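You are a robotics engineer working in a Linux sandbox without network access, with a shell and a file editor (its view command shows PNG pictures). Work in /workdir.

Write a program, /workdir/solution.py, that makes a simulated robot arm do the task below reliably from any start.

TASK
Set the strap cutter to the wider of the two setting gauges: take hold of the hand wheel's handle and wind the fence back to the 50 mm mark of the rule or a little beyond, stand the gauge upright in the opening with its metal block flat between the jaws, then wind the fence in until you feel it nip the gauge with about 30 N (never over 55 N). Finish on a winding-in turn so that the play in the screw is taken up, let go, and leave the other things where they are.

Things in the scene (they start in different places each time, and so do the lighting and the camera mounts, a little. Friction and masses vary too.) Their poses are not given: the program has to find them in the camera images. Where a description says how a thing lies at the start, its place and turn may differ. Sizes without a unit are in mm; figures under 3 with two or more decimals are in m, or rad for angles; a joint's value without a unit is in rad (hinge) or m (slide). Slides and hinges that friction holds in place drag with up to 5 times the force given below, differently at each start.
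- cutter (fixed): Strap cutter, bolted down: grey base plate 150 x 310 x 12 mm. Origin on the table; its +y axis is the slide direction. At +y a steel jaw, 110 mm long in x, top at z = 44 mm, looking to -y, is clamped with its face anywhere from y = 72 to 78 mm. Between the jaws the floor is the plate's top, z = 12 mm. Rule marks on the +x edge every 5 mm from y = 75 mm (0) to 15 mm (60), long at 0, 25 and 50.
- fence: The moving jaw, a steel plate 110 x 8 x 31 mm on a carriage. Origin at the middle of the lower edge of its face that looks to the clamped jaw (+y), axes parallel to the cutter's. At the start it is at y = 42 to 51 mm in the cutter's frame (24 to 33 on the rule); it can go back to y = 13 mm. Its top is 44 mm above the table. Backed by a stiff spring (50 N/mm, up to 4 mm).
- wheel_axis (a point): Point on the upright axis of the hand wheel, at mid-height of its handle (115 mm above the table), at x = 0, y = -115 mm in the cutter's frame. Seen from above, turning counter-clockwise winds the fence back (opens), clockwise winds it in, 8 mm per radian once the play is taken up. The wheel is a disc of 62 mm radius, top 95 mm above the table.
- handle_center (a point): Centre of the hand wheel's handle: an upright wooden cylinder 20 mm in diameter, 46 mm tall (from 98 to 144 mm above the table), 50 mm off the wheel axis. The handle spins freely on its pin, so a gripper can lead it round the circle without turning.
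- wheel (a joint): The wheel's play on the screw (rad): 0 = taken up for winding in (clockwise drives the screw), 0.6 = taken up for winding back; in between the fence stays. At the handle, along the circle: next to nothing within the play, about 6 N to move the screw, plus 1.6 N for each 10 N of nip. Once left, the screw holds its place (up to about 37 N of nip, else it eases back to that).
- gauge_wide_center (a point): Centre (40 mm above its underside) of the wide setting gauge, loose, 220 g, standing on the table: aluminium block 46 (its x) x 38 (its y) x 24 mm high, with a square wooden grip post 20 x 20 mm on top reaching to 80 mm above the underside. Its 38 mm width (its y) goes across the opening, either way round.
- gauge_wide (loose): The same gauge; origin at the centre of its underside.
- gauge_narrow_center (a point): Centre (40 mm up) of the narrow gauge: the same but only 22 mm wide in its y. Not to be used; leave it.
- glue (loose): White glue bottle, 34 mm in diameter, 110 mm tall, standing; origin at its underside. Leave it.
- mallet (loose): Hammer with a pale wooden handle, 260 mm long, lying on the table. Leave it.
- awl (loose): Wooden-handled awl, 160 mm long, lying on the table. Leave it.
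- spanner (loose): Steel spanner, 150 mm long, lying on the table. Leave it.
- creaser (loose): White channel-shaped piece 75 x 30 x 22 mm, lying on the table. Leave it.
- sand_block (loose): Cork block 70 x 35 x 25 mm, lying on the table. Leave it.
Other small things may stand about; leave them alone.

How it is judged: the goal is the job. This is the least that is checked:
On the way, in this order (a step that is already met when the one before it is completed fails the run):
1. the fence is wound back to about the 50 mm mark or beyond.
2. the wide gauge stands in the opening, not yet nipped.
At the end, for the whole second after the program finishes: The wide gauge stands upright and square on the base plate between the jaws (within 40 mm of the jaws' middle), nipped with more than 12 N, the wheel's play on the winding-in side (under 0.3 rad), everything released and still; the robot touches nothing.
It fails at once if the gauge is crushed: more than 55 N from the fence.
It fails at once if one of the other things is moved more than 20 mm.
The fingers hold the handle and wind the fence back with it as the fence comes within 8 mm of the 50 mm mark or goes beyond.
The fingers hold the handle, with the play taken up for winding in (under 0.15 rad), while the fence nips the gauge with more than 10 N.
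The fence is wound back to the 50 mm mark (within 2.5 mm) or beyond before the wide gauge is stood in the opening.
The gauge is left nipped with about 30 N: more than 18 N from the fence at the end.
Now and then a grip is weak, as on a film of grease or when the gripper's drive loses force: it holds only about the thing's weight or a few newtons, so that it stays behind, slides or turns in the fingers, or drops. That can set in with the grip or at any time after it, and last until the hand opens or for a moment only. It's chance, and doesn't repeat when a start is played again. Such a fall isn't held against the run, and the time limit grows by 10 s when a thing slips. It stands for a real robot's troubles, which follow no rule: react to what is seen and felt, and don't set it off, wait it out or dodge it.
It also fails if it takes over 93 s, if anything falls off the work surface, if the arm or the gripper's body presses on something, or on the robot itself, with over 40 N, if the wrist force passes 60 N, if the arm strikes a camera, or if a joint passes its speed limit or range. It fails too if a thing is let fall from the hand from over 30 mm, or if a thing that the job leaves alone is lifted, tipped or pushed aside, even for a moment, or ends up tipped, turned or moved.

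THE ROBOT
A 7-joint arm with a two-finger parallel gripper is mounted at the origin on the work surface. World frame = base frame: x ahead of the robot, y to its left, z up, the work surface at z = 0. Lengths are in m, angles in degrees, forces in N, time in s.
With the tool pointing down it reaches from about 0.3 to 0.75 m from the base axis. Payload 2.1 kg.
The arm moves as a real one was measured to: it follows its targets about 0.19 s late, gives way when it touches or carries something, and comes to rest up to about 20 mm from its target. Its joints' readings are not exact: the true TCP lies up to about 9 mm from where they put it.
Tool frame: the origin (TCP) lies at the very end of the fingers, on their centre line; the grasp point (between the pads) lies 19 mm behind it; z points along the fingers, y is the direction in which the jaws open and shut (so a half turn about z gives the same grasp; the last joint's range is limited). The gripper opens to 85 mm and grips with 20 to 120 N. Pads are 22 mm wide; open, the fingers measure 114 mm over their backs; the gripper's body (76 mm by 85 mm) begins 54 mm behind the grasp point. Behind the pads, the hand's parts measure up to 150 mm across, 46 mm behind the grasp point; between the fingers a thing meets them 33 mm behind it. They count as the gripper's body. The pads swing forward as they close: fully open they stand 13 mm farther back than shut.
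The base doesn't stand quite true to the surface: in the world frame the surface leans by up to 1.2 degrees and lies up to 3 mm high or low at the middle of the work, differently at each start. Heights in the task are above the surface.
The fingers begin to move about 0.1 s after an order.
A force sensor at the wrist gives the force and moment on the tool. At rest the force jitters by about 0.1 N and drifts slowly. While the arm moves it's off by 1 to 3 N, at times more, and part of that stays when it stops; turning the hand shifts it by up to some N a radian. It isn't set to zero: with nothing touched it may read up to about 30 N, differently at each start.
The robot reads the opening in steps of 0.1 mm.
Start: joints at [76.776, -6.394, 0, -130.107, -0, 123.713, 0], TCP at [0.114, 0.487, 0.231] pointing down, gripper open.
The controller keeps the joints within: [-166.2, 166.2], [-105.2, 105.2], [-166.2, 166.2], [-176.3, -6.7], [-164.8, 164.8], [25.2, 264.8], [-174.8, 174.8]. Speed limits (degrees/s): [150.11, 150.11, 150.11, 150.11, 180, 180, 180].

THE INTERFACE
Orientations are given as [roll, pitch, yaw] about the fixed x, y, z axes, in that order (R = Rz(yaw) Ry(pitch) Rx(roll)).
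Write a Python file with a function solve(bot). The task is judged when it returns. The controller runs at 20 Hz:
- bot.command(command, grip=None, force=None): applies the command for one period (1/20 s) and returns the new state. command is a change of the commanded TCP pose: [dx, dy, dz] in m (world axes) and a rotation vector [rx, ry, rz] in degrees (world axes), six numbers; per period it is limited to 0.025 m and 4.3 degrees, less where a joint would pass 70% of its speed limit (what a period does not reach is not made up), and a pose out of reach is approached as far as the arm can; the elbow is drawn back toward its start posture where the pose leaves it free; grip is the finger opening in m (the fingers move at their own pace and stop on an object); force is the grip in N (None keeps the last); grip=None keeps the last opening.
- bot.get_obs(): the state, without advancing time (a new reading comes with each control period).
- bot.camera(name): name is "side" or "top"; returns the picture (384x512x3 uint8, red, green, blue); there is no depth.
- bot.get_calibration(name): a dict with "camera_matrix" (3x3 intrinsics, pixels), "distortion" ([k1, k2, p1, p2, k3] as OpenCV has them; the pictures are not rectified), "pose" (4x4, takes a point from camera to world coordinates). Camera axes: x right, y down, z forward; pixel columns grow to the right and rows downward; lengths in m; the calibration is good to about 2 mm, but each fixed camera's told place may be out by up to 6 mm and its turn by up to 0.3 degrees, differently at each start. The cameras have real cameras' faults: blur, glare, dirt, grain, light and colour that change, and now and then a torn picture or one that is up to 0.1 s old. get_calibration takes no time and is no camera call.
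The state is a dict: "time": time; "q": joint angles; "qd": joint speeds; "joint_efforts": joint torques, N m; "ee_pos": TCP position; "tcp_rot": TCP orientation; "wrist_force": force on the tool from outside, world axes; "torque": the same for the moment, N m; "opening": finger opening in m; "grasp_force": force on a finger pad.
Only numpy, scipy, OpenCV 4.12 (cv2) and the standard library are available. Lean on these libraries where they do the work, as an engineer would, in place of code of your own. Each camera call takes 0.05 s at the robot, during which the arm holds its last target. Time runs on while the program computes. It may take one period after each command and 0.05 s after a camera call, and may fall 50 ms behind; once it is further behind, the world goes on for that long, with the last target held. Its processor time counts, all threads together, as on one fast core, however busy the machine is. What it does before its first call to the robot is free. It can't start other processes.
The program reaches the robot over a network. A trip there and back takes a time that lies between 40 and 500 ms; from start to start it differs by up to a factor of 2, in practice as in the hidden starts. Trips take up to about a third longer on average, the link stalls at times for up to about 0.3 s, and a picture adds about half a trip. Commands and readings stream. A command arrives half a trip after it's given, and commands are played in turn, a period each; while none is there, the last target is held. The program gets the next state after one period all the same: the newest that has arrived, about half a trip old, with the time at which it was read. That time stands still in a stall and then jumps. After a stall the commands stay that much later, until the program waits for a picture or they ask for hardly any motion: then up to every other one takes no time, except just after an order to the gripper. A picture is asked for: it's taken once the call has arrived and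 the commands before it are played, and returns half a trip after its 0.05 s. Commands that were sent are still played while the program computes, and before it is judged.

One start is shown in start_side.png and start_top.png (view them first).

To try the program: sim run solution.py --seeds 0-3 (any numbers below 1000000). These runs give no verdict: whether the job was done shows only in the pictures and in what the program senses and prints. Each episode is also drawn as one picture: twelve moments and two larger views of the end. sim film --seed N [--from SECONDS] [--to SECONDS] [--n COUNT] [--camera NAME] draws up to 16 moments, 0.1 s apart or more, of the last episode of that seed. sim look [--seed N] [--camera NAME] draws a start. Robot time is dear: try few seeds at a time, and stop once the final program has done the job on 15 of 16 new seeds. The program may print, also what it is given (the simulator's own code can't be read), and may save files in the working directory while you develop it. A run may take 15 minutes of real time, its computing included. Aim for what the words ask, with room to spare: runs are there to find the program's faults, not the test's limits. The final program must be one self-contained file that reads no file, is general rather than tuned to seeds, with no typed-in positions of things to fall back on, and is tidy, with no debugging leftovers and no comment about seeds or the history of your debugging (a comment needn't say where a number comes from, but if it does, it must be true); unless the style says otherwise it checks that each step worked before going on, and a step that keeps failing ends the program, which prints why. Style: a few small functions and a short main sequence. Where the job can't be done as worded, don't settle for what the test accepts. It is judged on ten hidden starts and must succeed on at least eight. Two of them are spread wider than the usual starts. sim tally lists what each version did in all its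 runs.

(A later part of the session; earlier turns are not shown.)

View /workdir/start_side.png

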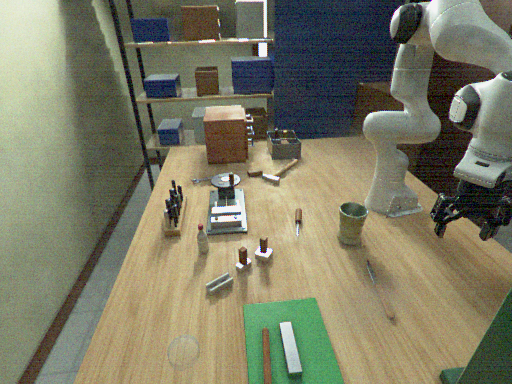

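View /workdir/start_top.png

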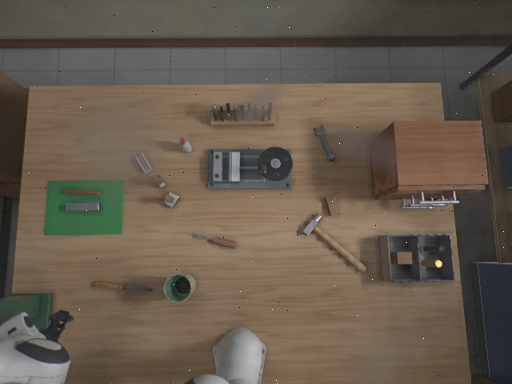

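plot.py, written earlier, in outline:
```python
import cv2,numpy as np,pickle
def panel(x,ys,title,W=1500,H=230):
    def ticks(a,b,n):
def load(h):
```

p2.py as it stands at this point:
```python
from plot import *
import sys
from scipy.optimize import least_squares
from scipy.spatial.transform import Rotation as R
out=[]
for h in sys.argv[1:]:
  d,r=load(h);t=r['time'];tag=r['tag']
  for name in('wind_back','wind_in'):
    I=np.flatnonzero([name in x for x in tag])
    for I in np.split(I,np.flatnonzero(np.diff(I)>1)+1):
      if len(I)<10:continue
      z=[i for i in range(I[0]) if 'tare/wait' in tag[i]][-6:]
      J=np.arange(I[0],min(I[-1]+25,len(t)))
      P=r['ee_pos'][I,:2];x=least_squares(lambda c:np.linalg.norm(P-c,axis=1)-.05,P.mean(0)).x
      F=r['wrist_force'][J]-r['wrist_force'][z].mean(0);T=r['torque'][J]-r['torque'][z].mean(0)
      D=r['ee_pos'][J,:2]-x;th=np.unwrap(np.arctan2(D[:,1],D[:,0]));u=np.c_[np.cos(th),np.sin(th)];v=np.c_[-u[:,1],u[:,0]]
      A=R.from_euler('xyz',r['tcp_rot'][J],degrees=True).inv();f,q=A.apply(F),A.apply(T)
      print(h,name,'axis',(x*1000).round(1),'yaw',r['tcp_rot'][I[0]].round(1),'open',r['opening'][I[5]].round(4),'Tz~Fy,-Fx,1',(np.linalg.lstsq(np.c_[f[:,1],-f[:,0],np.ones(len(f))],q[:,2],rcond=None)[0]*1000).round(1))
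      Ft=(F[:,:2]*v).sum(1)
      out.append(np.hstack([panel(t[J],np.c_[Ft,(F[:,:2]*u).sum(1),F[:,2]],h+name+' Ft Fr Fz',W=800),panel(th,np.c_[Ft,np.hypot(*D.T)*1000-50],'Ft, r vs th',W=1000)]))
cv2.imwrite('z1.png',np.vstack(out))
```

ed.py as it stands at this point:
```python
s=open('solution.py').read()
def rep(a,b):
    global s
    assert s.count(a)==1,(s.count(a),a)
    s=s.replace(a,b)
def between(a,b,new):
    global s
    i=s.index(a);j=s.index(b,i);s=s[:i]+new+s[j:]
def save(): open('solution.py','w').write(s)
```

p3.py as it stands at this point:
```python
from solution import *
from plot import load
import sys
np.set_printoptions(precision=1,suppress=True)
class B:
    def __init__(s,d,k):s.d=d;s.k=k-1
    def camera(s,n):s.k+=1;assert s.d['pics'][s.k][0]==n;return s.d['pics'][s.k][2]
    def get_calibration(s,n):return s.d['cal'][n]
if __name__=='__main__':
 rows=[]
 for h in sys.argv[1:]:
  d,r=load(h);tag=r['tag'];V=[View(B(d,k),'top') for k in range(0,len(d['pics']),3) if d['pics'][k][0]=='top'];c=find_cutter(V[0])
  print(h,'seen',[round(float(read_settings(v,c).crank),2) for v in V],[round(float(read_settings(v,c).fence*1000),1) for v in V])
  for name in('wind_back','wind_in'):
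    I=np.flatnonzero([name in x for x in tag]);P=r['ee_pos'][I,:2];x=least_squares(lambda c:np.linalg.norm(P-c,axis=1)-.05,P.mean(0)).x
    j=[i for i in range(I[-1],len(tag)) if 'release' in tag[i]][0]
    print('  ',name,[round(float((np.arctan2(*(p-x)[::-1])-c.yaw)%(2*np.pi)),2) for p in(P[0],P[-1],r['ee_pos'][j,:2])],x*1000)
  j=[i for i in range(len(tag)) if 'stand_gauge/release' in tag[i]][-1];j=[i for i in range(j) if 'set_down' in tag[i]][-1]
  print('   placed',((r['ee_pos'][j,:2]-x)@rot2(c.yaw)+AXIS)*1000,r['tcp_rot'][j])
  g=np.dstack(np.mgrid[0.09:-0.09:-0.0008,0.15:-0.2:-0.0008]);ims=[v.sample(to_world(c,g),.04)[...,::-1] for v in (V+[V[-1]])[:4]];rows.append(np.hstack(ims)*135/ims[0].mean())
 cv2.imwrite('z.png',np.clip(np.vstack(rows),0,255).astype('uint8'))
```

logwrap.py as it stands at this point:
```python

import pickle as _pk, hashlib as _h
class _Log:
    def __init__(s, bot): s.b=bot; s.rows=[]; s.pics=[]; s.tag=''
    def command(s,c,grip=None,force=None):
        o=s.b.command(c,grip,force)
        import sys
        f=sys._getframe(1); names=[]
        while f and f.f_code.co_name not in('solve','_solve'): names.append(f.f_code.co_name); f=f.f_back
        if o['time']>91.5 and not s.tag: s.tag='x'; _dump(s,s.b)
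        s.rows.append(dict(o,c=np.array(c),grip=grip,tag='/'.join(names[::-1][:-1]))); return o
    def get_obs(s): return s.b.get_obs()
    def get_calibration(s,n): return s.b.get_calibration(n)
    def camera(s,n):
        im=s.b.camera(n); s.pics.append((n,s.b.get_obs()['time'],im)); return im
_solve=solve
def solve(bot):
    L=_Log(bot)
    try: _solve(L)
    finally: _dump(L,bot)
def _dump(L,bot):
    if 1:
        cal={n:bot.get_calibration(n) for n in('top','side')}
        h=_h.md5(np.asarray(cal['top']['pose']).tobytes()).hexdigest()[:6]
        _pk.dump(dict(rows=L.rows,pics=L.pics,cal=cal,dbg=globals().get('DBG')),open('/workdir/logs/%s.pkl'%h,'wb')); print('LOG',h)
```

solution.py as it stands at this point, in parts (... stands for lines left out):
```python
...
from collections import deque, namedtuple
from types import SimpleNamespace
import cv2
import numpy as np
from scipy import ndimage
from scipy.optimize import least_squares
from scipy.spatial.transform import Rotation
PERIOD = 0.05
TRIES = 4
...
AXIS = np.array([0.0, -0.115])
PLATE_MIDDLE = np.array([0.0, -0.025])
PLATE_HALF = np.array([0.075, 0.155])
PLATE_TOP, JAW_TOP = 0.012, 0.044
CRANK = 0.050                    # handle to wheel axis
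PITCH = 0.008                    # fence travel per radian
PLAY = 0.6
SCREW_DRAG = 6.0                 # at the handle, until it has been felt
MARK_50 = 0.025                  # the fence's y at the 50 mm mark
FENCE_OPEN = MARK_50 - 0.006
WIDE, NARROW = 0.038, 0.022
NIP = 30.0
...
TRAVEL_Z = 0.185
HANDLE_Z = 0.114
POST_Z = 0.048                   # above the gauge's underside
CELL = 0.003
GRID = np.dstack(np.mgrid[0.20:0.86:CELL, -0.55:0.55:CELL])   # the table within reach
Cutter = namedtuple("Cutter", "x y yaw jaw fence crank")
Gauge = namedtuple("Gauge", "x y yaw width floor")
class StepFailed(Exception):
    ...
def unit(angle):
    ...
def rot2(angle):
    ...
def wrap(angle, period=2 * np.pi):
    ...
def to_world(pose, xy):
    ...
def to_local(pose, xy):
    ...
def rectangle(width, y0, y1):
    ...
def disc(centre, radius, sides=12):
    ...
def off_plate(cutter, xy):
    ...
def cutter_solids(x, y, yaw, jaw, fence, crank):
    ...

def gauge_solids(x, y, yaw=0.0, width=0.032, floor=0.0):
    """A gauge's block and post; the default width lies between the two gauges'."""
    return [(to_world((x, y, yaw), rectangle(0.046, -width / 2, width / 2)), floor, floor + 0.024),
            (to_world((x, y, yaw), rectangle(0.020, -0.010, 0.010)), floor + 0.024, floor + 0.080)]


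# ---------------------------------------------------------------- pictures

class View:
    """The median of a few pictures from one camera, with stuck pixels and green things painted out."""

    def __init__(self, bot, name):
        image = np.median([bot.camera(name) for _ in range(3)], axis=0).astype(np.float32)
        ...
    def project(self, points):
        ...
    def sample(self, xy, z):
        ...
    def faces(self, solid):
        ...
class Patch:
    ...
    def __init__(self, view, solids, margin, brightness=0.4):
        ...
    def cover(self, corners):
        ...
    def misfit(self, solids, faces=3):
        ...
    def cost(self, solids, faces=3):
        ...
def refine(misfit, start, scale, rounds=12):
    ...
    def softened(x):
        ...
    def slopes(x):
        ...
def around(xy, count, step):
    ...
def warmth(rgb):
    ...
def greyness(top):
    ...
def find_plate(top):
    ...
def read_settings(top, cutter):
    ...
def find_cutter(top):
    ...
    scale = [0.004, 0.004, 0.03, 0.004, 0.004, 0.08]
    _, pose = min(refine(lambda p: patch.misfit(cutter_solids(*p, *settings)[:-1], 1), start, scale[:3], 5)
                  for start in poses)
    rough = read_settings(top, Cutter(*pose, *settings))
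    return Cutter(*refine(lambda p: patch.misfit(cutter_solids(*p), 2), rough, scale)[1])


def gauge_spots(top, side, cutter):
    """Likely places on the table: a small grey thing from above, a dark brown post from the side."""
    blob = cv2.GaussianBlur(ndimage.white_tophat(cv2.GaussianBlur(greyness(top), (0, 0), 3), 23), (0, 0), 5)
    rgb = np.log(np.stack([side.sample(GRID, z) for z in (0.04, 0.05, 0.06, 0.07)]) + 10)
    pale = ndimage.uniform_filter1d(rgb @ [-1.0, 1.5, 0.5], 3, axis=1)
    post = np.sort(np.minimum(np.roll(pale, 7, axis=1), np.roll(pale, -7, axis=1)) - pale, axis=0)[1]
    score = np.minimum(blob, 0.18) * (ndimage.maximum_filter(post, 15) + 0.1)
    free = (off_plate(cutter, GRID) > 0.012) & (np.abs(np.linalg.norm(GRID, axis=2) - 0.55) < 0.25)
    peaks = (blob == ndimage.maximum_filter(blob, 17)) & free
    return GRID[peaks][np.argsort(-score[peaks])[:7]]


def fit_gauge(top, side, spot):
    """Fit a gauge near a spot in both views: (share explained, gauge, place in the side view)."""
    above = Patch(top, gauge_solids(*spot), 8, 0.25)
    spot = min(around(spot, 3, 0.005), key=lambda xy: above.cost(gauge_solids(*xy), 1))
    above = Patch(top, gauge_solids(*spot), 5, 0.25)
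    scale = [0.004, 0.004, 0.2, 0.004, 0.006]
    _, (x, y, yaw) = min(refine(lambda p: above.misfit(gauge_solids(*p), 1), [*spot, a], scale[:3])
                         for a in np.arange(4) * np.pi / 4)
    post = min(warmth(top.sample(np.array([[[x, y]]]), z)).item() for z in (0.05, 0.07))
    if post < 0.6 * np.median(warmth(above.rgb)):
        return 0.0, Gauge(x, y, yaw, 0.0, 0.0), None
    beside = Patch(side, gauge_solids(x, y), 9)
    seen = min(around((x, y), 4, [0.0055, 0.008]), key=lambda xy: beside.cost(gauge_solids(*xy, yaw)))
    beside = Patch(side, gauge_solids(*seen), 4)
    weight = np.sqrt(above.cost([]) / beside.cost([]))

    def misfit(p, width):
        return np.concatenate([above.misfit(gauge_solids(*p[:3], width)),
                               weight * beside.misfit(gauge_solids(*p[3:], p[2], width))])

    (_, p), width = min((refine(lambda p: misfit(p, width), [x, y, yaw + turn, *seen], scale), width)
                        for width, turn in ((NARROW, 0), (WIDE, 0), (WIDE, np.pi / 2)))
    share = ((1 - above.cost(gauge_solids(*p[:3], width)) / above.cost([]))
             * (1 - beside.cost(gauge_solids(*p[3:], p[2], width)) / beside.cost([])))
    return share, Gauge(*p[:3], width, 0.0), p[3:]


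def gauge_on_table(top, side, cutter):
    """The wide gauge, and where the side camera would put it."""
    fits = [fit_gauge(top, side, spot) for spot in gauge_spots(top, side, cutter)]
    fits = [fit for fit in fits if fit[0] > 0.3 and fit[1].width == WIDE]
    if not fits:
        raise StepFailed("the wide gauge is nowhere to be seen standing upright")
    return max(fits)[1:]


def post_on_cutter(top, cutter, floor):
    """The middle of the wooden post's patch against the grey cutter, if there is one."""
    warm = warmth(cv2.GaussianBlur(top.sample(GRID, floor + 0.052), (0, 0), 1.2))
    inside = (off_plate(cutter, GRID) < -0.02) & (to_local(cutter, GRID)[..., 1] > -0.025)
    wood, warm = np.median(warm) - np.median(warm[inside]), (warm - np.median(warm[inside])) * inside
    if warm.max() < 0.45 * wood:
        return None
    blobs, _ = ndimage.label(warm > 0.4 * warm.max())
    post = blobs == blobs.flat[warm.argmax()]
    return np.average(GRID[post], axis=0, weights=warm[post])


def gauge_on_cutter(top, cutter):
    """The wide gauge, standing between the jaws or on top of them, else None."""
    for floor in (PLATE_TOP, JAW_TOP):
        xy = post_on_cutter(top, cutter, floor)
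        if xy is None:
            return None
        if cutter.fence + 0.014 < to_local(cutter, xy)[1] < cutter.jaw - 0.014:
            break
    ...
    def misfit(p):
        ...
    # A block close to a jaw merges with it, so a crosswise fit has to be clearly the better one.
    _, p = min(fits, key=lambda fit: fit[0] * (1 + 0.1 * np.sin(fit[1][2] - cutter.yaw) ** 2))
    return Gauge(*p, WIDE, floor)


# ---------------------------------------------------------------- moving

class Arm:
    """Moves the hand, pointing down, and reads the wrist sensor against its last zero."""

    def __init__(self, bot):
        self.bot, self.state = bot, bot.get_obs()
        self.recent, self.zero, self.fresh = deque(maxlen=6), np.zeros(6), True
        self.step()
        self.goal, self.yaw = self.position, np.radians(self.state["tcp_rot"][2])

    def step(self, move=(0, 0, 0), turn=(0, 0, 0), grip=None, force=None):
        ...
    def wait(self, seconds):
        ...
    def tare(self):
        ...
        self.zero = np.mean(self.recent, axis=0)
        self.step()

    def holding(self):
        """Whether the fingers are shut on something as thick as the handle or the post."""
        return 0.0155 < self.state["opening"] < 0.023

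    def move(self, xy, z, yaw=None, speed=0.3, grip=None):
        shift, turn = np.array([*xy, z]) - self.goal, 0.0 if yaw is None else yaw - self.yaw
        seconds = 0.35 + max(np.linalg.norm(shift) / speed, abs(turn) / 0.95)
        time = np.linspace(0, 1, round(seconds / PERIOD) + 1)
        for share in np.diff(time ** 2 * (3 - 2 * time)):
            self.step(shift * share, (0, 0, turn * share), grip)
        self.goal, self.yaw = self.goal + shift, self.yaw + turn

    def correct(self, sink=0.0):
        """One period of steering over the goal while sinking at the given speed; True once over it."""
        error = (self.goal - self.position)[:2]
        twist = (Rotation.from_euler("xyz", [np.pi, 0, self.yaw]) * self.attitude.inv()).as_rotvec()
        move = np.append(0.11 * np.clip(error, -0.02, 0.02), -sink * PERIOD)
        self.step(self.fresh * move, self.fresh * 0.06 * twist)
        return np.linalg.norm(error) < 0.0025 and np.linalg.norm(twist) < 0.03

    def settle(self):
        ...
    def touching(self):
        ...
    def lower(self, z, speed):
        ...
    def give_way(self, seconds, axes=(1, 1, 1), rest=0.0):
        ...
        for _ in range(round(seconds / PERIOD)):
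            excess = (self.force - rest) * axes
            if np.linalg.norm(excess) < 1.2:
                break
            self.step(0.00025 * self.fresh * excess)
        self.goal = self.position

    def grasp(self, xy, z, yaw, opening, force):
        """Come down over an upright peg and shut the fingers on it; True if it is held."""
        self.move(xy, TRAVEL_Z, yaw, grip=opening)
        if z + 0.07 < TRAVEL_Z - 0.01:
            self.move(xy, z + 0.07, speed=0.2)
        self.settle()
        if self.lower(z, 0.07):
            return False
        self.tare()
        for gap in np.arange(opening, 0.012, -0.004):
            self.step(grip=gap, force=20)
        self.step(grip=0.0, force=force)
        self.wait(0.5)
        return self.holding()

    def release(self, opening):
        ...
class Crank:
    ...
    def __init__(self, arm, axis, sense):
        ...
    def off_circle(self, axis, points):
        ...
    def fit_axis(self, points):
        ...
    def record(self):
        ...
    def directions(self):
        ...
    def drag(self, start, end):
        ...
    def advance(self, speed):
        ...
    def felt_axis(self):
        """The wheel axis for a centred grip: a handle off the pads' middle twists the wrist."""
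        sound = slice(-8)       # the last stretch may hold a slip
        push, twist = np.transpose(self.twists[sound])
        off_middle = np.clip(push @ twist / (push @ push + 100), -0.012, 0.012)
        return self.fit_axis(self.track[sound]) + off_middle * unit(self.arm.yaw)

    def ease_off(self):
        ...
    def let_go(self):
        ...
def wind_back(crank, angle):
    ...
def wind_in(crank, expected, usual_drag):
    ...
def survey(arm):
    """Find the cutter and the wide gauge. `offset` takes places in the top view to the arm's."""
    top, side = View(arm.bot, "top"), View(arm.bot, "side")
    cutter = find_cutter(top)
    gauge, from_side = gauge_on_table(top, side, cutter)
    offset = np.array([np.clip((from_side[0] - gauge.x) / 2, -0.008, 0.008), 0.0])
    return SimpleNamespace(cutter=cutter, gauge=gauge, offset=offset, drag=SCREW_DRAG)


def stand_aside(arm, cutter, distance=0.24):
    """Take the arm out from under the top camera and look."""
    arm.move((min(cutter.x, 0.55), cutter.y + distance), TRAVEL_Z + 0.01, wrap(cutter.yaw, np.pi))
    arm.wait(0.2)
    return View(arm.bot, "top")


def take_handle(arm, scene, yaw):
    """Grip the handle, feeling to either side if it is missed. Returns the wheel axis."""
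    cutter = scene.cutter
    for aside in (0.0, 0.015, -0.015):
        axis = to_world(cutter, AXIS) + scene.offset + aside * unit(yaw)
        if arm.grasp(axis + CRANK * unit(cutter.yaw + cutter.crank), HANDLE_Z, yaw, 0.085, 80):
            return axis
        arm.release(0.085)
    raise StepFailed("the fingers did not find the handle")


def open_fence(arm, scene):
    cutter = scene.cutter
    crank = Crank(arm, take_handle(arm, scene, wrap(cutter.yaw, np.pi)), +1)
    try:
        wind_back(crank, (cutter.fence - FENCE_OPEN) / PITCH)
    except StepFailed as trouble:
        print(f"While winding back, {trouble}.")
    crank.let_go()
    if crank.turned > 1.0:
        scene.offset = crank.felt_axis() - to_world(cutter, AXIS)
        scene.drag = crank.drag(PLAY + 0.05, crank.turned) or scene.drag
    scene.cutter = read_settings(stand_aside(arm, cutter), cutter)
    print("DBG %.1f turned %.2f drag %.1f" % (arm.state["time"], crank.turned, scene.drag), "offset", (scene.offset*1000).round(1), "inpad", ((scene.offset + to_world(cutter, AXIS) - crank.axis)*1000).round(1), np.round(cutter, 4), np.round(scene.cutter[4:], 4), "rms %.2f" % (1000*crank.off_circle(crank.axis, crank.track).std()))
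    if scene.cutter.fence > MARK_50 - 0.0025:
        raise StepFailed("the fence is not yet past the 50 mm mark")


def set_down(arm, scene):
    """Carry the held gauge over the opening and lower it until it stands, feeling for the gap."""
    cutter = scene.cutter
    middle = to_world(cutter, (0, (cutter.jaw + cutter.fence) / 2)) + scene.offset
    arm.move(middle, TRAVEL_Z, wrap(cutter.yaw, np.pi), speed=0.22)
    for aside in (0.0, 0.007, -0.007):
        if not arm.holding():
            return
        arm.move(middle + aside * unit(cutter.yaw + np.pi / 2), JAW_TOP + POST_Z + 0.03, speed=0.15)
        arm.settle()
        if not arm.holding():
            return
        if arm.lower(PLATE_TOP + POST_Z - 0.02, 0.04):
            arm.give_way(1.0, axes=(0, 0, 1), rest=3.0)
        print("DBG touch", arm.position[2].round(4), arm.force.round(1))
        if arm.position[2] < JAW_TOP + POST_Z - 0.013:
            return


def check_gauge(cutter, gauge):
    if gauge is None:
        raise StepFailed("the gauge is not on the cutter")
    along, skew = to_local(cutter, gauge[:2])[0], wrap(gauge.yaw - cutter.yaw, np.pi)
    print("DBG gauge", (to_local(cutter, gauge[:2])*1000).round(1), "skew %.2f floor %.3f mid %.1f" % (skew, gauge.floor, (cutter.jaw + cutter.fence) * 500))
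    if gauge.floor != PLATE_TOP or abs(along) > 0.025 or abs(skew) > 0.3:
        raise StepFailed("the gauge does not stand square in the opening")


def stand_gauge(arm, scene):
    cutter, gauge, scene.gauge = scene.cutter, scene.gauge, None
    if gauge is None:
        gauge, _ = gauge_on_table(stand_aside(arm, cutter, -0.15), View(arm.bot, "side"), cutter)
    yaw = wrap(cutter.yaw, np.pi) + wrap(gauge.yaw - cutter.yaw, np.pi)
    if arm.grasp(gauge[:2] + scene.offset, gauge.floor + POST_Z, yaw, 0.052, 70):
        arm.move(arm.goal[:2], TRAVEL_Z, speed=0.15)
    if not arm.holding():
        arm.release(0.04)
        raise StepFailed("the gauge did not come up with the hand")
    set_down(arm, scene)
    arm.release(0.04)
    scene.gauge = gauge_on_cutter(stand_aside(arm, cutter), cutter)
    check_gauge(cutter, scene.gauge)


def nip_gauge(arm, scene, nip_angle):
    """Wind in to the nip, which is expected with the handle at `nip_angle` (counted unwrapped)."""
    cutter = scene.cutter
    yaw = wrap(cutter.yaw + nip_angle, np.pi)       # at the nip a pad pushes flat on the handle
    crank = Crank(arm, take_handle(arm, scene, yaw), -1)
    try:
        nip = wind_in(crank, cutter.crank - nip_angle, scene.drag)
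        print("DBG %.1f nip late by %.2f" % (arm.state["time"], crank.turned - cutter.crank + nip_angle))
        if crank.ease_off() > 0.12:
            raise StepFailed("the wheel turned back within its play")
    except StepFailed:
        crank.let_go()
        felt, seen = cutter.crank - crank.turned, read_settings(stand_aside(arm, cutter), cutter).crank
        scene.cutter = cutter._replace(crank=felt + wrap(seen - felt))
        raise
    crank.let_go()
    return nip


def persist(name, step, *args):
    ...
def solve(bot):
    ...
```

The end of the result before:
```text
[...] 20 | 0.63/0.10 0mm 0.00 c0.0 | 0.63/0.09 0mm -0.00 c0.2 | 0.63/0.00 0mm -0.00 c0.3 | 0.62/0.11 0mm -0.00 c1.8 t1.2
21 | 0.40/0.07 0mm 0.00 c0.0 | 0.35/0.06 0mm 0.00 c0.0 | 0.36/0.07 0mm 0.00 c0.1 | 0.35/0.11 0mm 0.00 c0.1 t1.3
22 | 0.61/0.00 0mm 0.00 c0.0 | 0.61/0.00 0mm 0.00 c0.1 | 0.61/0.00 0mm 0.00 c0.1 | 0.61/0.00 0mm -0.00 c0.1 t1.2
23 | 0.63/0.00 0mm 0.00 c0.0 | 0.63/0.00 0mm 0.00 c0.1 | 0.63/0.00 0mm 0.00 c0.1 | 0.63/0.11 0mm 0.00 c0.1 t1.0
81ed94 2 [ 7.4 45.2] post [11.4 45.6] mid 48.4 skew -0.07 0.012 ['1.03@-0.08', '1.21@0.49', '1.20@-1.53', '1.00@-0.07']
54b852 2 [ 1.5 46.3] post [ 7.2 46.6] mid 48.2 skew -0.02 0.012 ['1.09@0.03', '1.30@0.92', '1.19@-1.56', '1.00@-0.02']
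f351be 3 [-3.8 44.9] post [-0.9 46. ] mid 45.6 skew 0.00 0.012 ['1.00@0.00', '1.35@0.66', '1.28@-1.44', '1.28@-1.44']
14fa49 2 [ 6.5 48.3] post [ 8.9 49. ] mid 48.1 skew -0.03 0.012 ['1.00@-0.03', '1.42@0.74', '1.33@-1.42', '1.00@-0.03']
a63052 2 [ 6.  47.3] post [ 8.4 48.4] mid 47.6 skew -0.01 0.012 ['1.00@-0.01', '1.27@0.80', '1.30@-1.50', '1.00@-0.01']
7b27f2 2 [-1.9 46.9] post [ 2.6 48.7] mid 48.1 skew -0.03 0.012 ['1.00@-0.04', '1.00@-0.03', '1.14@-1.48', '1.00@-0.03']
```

```bash
cd /workdir; sed -i 's/fit\[0\] > 0.3 and/fit[0] > 0.27 and/' solution.py
python3 - <<'E'
s=open('logwrap.py').read()
s=s.replace("        o=s.b.command(c,grip,force)\n","""        n=sum(FAULT[0] in r['tag'] for r in s.rows)
        if n>=FAULT[1] and not hasattr(s,'k'): s.k=0; print('INJECT',s.rows[-1]['time'])
        if hasattr(s,'k') and s.k<9:
            s.k+=1
            if grip is not None: s.k=99
            else: grip=0.03 if s.k<9 else 0.0
        o=s.b.command(c,grip,force)
""")
sol=open('solution.py').read()
for n,f in dict(a=('wind_back',70),b=('set_down',14),c=('wind_in',150)).items(): open('f%s.py'%n,'w').write(sol+'\nFAULT=%r\n'%(f,)+s)
E
sim run fa.py --seeds 15; sim run fb.py --seeds 16; sim run fc.py --seeds 17
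```

```text
seed 15: ran (66.98 s, 1.68 s of it while the program computed)
  peaks (forces smoothed over 0.04 s; joint_speed as a share of its limit): {'wrist_N': 11.02, 'joint_speed': 0.27}
  printed:
    INJECT 12.3333
    While winding back, the handle slipped in the fingers.
    DBG 15.8 turned 2.30 drag 6.3 offset [  1.8 -12.1] inpad [ 5.2 -1.2] [ 0.605  -0.0968 -0.2329  0.0773  0.0465  1.9628] [0.0337 4.2256] rms 0.15
    Trying to wind the fence back: the fence is not yet past the 50 mm mark.
    DBG 29.5 turned 1.83 drag 6.3 offset [ -2.7 -12.3] inpad [-8.6  2.1] [ 0.605  -0.0968 -0.2329  0.0773  0.0337  4.2256] [0.0193 5.99  ] rms 0.12
    DBG touch 0.0544 [-0.6 -0.3  3.9]
    DBG gauge [ 6.2 45.7] skew -0.04 floor 0.012 mid 48.3
    DBG 63.1 nip late by 0.09
    Done: the wide gauge is nipped with about 29 N.
    LOG e10534
seed 15 drawn, picture: /workdir/pics/film_40_15.png
1 run
seed 16: ran (41.45 s, 4.93 s of it while the program computed)
  peaks (forces smoothed over 0.04 s; joint_speed as a share of its limit): {'wrist_N': 8.97, 'joint_speed': 0.41}
  printed:
    DBG 18.6 turned 3.81 drag 6.3 offset [-0.6 -1.9] inpad [-1.8  0.1] [ 0.5965 -0.0214 -0.0771  0.0778  0.045   2.0636] [0.0198 5.7801] rms 0.10
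    INJECT 27.275
    Trying to stand the gauge in the opening: the gauge is not on the cutter.
    Trying to stand the gauge in the opening: the wide gauge is nowhere to be seen standing upright.
    Trying to stand the gauge in the opening: the wide gauge is nowhere to be seen standing upright.
    Trying to stand the gauge in the opening: the wide gauge is nowhere to be seen standing upright.
    Stopped: could not stand the gauge in the opening in 4 tries.
    LOG 40ec40
seed 16 drawn, picture: /workdir/pics/film_41_16.png
1 run
seed 17: ran (71.14 s, 1.6 s of it while the program computed)
  peaks (forces smoothed over 0.04 s; joint_speed as a share of its limit): {'wrist_N': 10.81, 'joint_speed': 0.48}
  printed:
    DBG 19.0 turned 3.88 drag 6.2 offset [  6.6 -17.1] inpad [ 5.6 -0.4] [ 0.6562 -0.0923 -0.0729  0.074   0.0469  1.8097] [0.0188 5.73  ] rms 0.16
    DBG touch 0.0541 [-0.4  0.1  4. ]
    DBG gauge [ 1.4 43.2] skew 0.04 floor 0.012 mid 46.4
    INJECT 51.9083
    Trying to nip the gauge: the handle slipped in the fingers.
    DBG 66.5 nip late by -0.06
    Done: the wide gauge is nipped with about 29 N.
    LOG 0f260d
seed 17 drawn, picture: /workdir/pics/film_42_17.png
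1 run
```

```bash
cd /workdir; python3 - <<'E'
from plot import *
d,r=load('40ec40');P=d['pics']
f=lambda i,a,b:cv2.resize(P[i][2][a:a+160,b:b+200,::-1],None,fx=4,fy=4,interpolation=cv2.INTER_CUBIC)
cv2.imwrite('z.png',np.vstack([np.hstack([f(0,120,110),f(3,160,180)]),np.hstack([f(-4,120,110),f(-1,160,180)])]))
m=(r['time']>27.2)&(r['time']<27.7);print(np.c_[r['time'],r['ee_pos'],r['opening']][m].round(3))
E
python3 p2.py e10534 0f260d
```

View /workdir/z.png

View /workdir/z1.png

```text
[[2.7225e+01 4.3800e-01 2.7900e-01 1.6900e-01 1.9000e-02]
 [2.7275e+01 4.4300e-01 2.7100e-01 1.6900e-01 1.9000e-02]
 [2.7325e+01 4.4900e-01 2.6100e-01 1.6900e-01 1.9000e-02]
 [2.7375e+01 4.5500e-01 2.5100e-01 1.6900e-01 1.9000e-02]
 [2.7425e+01 4.6100e-01 2.4100e-01 1.6900e-01 1.9000e-02]
 [2.7475e+01 4.6700e-01 2.3000e-01 1.7000e-01 2.4000e-02]
 [2.7525e+01 4.7400e-01 2.1900e-01 1.7100e-01 3.0000e-02]
 [2.7575e+01 4.8000e-01 2.0800e-01 1.7300e-01 3.0000e-02]
 [2.7625e+01 4.8700e-01 1.9700e-01 1.7400e-01 3.0000e-02]
 [2.7675e+01 4.9400e-01 1.8600e-01 1.7600e-01 3.0000e-02]]
e10534 wind_back axis [ 575.1 -219.6] yaw [179.5   0.3 -13.3] open 0.018 Tz~Fy,-Fx,1 [  3.8  -4.9 -10. ]
e10534 wind_back axis [ 584.3 -223. ] yaw [-179.6    0.4  -13.4] open 0.0179 Tz~Fy,-Fx,1 [-7.8 -5.5  1.3]
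e10534 wind_in axis [ 578.4 -220.8] yaw [-180.     0.4  -27.4] open 0.018 Tz~Fy,-Fx,1 [-0.5 -4.5 -0.3]
0f260d wind_back axis [ 648.7 -223.6] yaw [179.    0.2  -4.4] open 0.0183 Tz~Fy,-Fx,1 [ 6.7 -4.8  3.1]
0f260d wind_in axis [ 654.5 -224.5] yaw [-179.8    0.4  -12.3] open 0.0182 Tz~Fy,-Fx,1 [ 0.7 -5.3  3.6]
0f260d wind_in axis [ 655.  -224.9] yaw [-179.6    0.3  -13.1] open 0.0182 Tz~Fy,-Fx,1 [-0.9 -3.3  5.2]
```

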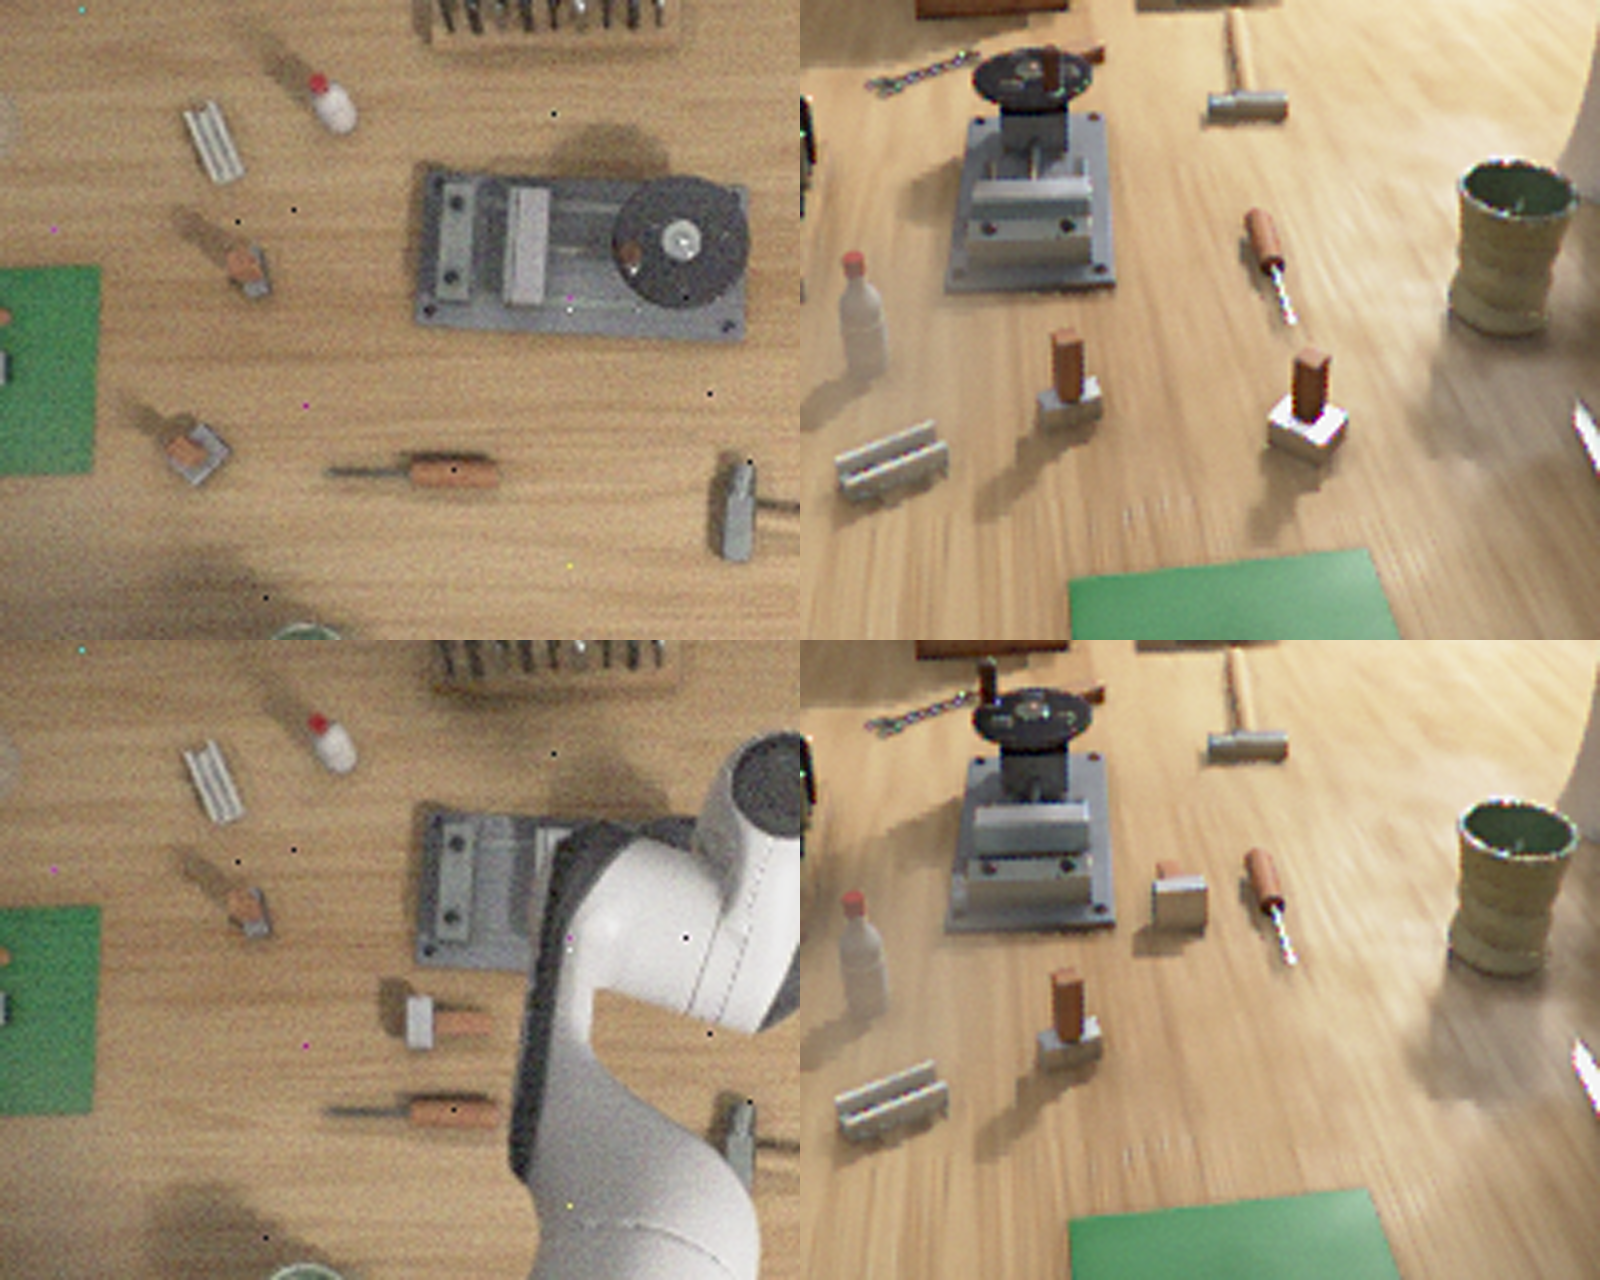

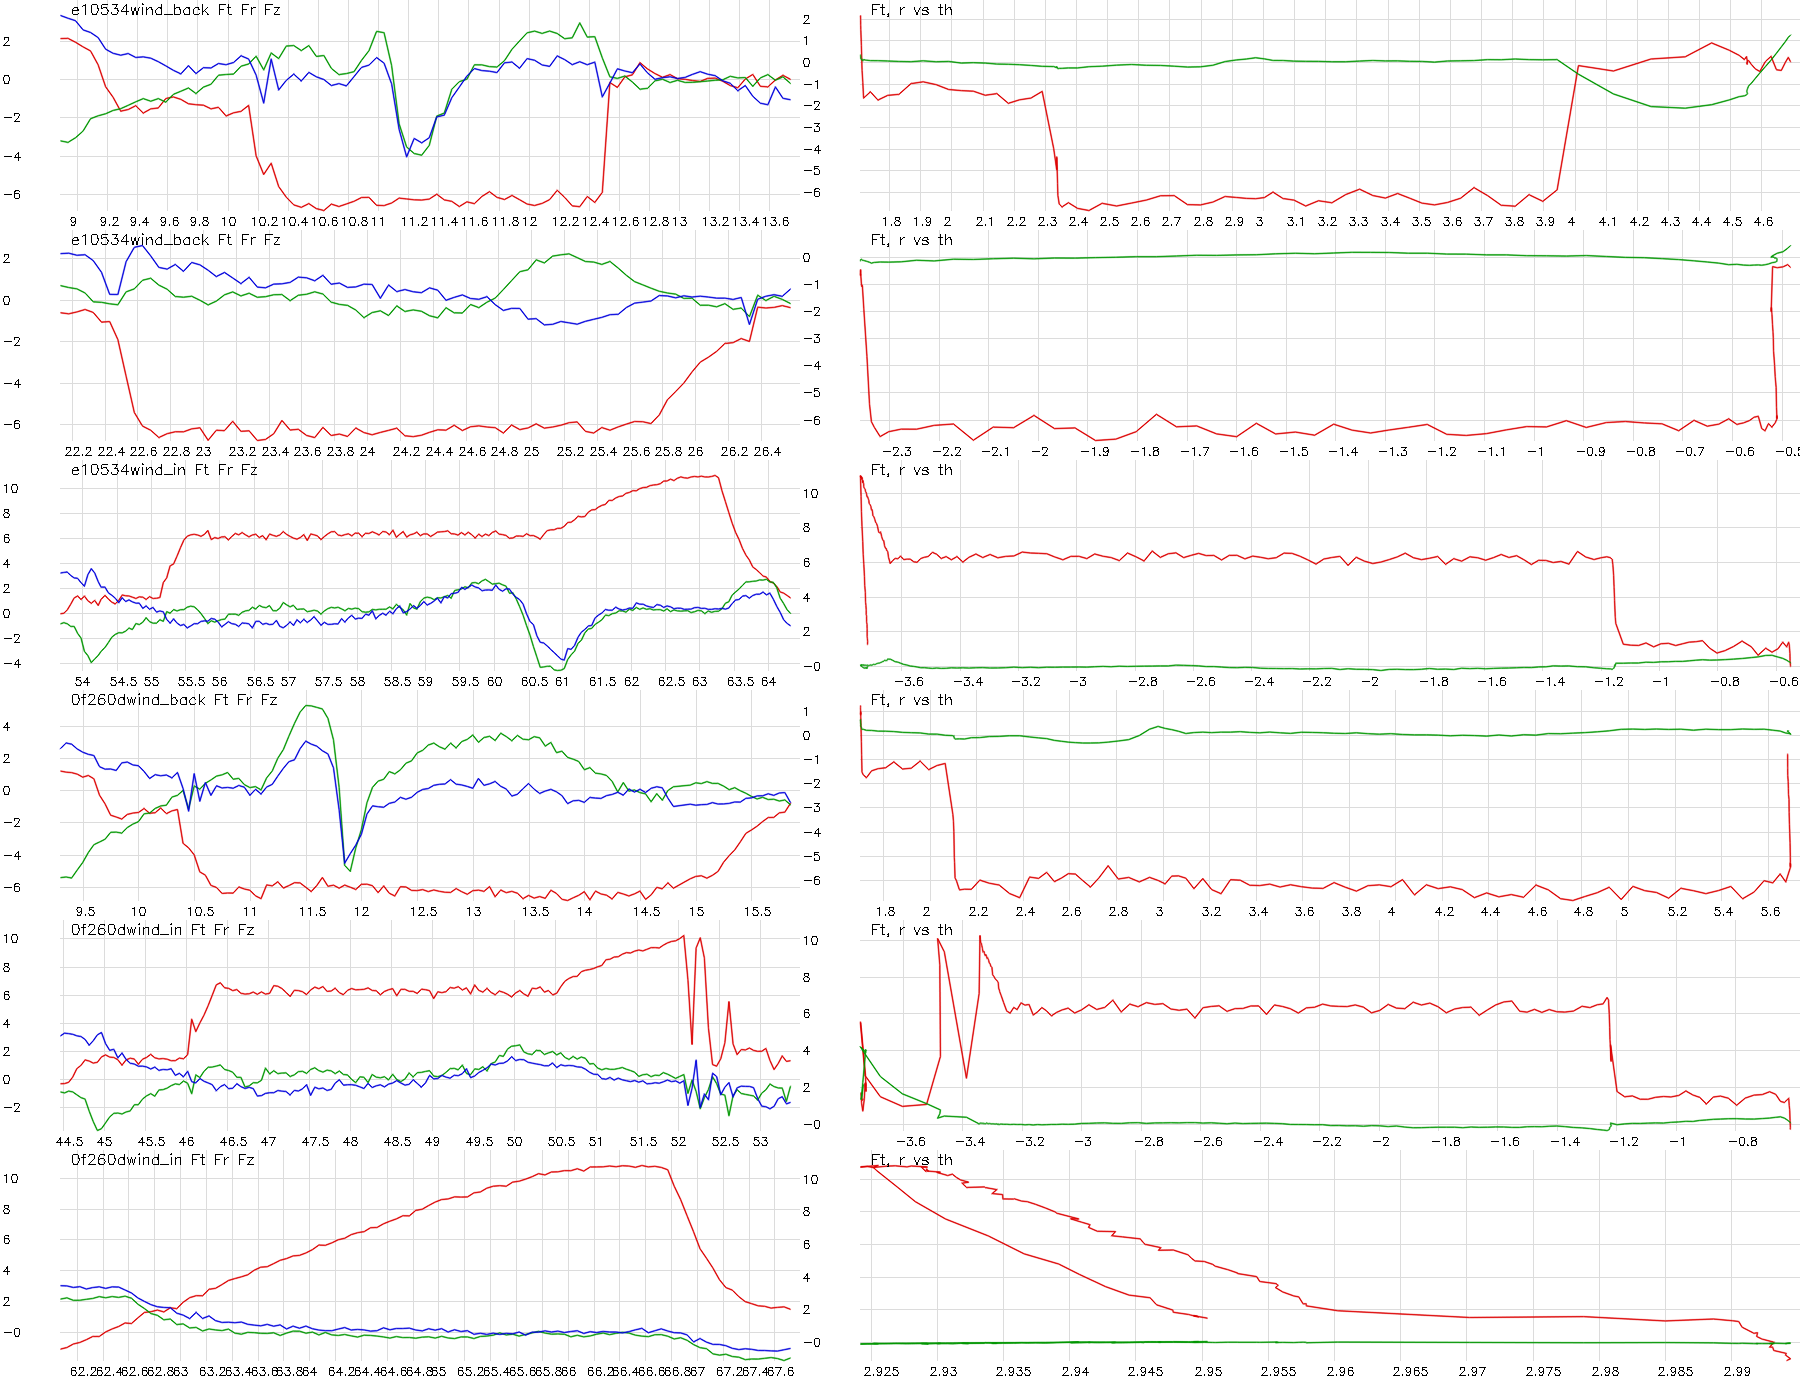

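```bash
cd /workdir; python3 - <<'E'
from ed import *
rep('''# ---------------------------------------------------------------- pictures''','''def fallen_solids(x, y, heading):
    """The wide gauge on either side, its block's middle at x, y and its post pointing along `heading`."""
    pose = x, y, heading - np.pi / 2
    return [(to_world(pose, rectangle(0.020, 0.012, 0.068)), 0.011, 0.031),
            (to_world(pose, rectangle(0.042, -0.012, 0.012)), 0.0, 0.042)]


# ---------------------------------------------------------------- pictures''')
between("def gauge_spots(","def fit_gauge(",'''def grey_blobs(top):
    """A map over GRID that peaks at grey things of about a gauge's size."""
    small = ndimage.white_tophat(cv2.GaussianBlur(greyness(top), (0, 0), 3), 23)
    return cv2.GaussianBlur(small, (0, 0), 5)


def best_peaks(blobs, score, cutter, count):
    """The best-scoring peaks that are off the cutter and within reach."""
    free = (off_plate(cutter, GRID) > 0.012) & (np.abs(np.linalg.norm(GRID, axis=2) - 0.55) < 0.25)
    peaks = (blobs == ndimage.maximum_filter(blobs, 17)) & free & (score > 0)
    return GRID[peaks][np.argsort(-score[peaks])[:count]]


def gauge_spots(top, side, cutter):
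    """Likely places on the table: a small grey thing from above, a dark brown post from the side."""
    rgb = np.log(np.stack([side.sample(GRID, z) for z in (0.04, 0.05, 0.06, 0.07)]) + 10)
    pale = ndimage.uniform_filter1d(rgb @ [-1.0, 1.5, 0.5], 3, axis=1)
    post = np.sort(np.minimum(np.roll(pale, 7, axis=1), np.roll(pale, -7, axis=1)) - pale, axis=0)[1]
    blobs = grey_blobs(top)
    return best_peaks(blobs, np.minimum(blobs, 0.18) * (ndimage.maximum_filter(post, 15) + 0.1), cutter, 7)


''')
between("def gauge_on_table(","def post_on_cutter(",'''def gauge_on_table(top, side, cutter):
    """The standing wide gauge and where the side camera would put it, else None twice."""
    fits = [fit_gauge(top, side, spot) for spot in gauge_spots(top, side, cutter)]
    return max((fit for fit in fits if fit[0] > 0.27 and fit[1].width == WIDE), default=(0, None, None))[1:]


def fallen_gauge(top, first_top, cutter):
    """The pose of a gauge that lies where there was nothing at the start."""
    new, fits = grey_blobs(top) - grey_blobs(first_top), []
    for spot in best_peaks(new, new - 0.08, cutter, 4):
        patch = Patch(top, [(disc(spot, 0.07), 0.0, 0.0)], 2, 0.5)
        _, pose = min(refine(lambda p: patch.misfit(fallen_solids(*p), 1), [*spot, a], [0.004, 0.004, 0.15])
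                      for a in np.arange(10) * np.pi / 5)
        block, post = warmth(top.sample(to_world(pose, [[[0, 0], [0.04, 0]]]), 0.035))[0]
        if block < 0.6 * np.median(warmth(patch.rgb)) < post:
            close = Patch(top, fallen_solids(*pose), 2, 0.5)
            fits.append((1 - close.cost(fallen_solids(*pose)) / close.cost([]), pose))
    print("DBG", fits)
    if not fits or max(fits)[0] < 0.45:
        raise StepFailed("the wide gauge is nowhere to be seen")
    return max(fits)[1]


''')
rep('''        self.goal, self.yaw = self.position, np.radians(self.state["tcp_rot"][2])
''','''        self.goal, self.aim = self.position, pointing_down(np.radians(self.state["tcp_rot"][2]))
''')
rep('''class Arm:
    """Moves the hand, pointing down, and reads''','''def pointing_down(yaw, lean=0.0):
    """The hand's attitude; with a positive lean its body tips toward the direction `yaw`."""
    return Rotation.from_euler("xyz", [np.pi, lean, yaw])


class Arm:
    """Moves the hand and reads''')
between("    def move(self","    def correct(",'''    def move(self, xy, z, aim=None, speed=0.3, grip=None):
        """Shift the target smoothly in a straight line, turning to the attitude `aim` on the way."""
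        aim = self.aim if aim is None else aim
        shift, turn = np.array([*xy, z]) - self.goal, (aim * self.aim.inv()).as_rotvec()
        seconds = 0.35 + max(np.linalg.norm(shift) / speed, np.linalg.norm(turn * [1.4, 1.4, 1.05]))
        time = np.linspace(0, 1, round(seconds / PERIOD) + 1)
        for share in np.diff(time ** 2 * (3 - 2 * time)):
            self.step(shift * share, turn * share, grip)
        self.goal, self.aim = self.goal + shift, aim

''')
rep('(Rotation.from_euler("xyz", [np.pi, 0, self.yaw]) * self.attitude.inv())','(self.aim * self.attitude.inv())')
rep("def grasp(self, xy, z, yaw,","def grasp(self, xy, z, aim,")
rep("self.move(xy, TRAVEL_Z, yaw, grip","self.move(xy, TRAVEL_Z, aim, grip")
rep("off_middle * unit(self.arm.yaw)","off_middle * self.arm.aim.as_matrix()[:2, 0]")
rep('''    offset = np.array([np.clip''','''    if gauge is None:
        raise StepFailed("the wide gauge is nowhere to be seen")
    offset = np.array([np.clip''')
rep("drag=SCREW_DRAG)","drag=SCREW_DRAG, first_top=top)")
rep('''def stand_aside(''','''def across_jaws(cutter):
    """The attitude in which the fingers shut along the cutter's slide."""
    return pointing_down(wrap(cutter.yaw, np.pi))


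def stand_aside(''')
rep("TRAVEL_Z + 0.01, wrap(cutter.yaw, np.pi))","TRAVEL_Z + 0.01, across_jaws(cutter))")
rep("def take_handle(arm, scene, yaw)","def take_handle(arm, scene, aim)")
rep("aside * unit(yaw)","aside * aim.as_matrix()[:2, 0]")
rep("HANDLE_Z, yaw, 0.085","HANDLE_Z, aim, 0.085")
rep("take_handle(arm, scene, wrap(cutter.yaw, np.pi))","take_handle(arm, scene, across_jaws(cutter))")
rep("TRAVEL_Z, wrap(cutter.yaw, np.pi), speed=0.22","TRAVEL_Z, across_jaws(cutter), speed=0.18")
rep('''    yaw = wrap(cutter.yaw + nip_angle, np.pi)       # at the nip a pad pushes flat on the handle
    crank = Crank(arm, take_handle(arm, scene, yaw), -1)''','''    aim = pointing_down(wrap(cutter.yaw + nip_angle, np.pi))    # at the nip a pad pushes flat on the handle
    crank = Crank(arm, take_handle(arm, scene, aim), -1)''')
between("def stand_gauge(","        arm.move(arm.goal[:2], TRAVEL_Z, speed=0.15)\n    if not",'''def stand_up(arm, scene, pose):
    """Take a fallen gauge by its post with the hand leaning, swing it nearly upright and let it settle."""
    yaw = wrap(pose[2], np.pi)
    to_tip, xy = np.cos(pose[2] - yaw), to_world(pose, (0.038, 0)) + scene.offset
    if arm.grasp(xy, 0.016, pointing_down(yaw, 0.6 * to_tip), 0.05, 70):
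        arm.move(xy, 0.12, speed=0.15)
        arm.move(xy, 0.12, pointing_down(yaw, -0.75 * to_tip))
        arm.settle()
        if arm.holding():
            arm.lower(0.03, 0.05)
    arm.release(0.05)


def recover_gauge(arm, scene):
    """Find the gauge on the table again, and stand it up if it has fallen over."""
    for _ in range(3):
        top = stand_aside(arm, scene.cutter, -0.18)
        gauge, _ = gauge_on_table(top, View(arm.bot, "side"), scene.cutter)
        if gauge is not None:
            return gauge
        stand_up(arm, scene, fallen_gauge(top, scene.first_top, scene.cutter))
    raise StepFailed("the fallen gauge would not stand up")


def stand_gauge(arm, scene):
    cutter, gauge, scene.gauge = scene.cutter, scene.gauge or recover_gauge(arm, scene), None
    aim = pointing_down(wrap(cutter.yaw, np.pi) + wrap(gauge.yaw - cutter.yaw, np.pi))
    if arm.grasp(gauge[:2] + scene.offset, gauge.floor + POST_Z, aim, 0.052, 70):
''')
save()
E
cat > mkf.py <<'E'
w=open('fb.py').read();w=w[w.index('\nimport pickle as _pk'):];sol=open('solution.py').read()
for n,f in dict(b=('set_down',18),d=('stand_gauge/move',3)).items(): open('f%s.py'%n,'w').write(sol+'\nFAULT=%r\n'%(f,)+w)
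E
python3 mkf.py; python3 - <<'E'
from p3 import *
d,r=load('40ec40');t0=View(B(d,0),'top');c=find_cutter(t0);print(fallen_gauge(View(B(d,len(d['pics'])-6),'top'),t0,c))
E
sim run fb.py --seeds 16
```

```text
DBG [(np.float64(0.7408689657155618), (np.float64(0.4742577684033674), np.float64(0.10535218464626205), np.float64(4.7060617502151665))), (np.float64(0.47402382276099264), (np.float64(0.47973430768658426), np.float64(-0.005562090221043262), np.float64(-0.162506957405954)))]
(np.float64(0.4742577684033674), np.float64(0.10535218464626205), np.float64(4.7060617502151665))
seed 16: stopped at 93.01 s: out of time (93.01 s, 9.89 s of it while the program computed)
  peaks (forces smoothed over 0.04 s; joint_speed as a share of its limit): {'wrist_N': 9.0, 'joint_speed': 0.41}
  printed:
    DBG 18.7 turned 3.81 drag 6.3 offset [-2.  -1.8] inpad [-3.3  0.3] [ 0.5965 -0.0214 -0.0771  0.0778  0.045   2.0636] [0.0198 5.7809] rms 0.10
    INJECT 27.5667
    Trying to stand the gauge in the opening: the gauge is not on the cutter.
    DBG [(np.float64(0.6780317280375059), (np.float64(0.47965261769603873), np.float64(0.10709700619681713), np.float64(1.1142367824379238)))]
    DBG [(np.float64(0.6948673051345788), (np.float64(0.47903081468519915), np.float64(0.10622612252411529), np.float64(1.0715787350933863))), (np.float64(0.42995132551285853), (np.float64(0.32322932864731035), np.float64(-0.5613487196639227), np.float64(4.042175726646935)))]
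    DBG [(np.float64(0.6636637833578358), (np.float64(0.4798410998182994), np.float64(0.10712141321579552), np.float64(1.1370331830298697))), (np.float64(0.41212002876663967), (np.float64(0.3269764992586691), np.float64(-0.564774387859792), np.float64(3.939773228540178)))]
    Trying to stand the gauge in the opening: the fallen gauge would not stand up.
    DBG [(np.float64(0.6756744208722086), (np.float64(0.4795616748777626), np.float64(0.10686581500346322), np.float64(1.1199068707085653)))]
    DBG [(np.float64(0.7061599528099056), (np.float64(0.4793934910087503), np.float64(0.10632239912204615), np.float64(1.0965752540104652)))]
    LOG 40ec40
seed 16 drawn, picture: /workdir/pics/film_43_16.png
1 run
```

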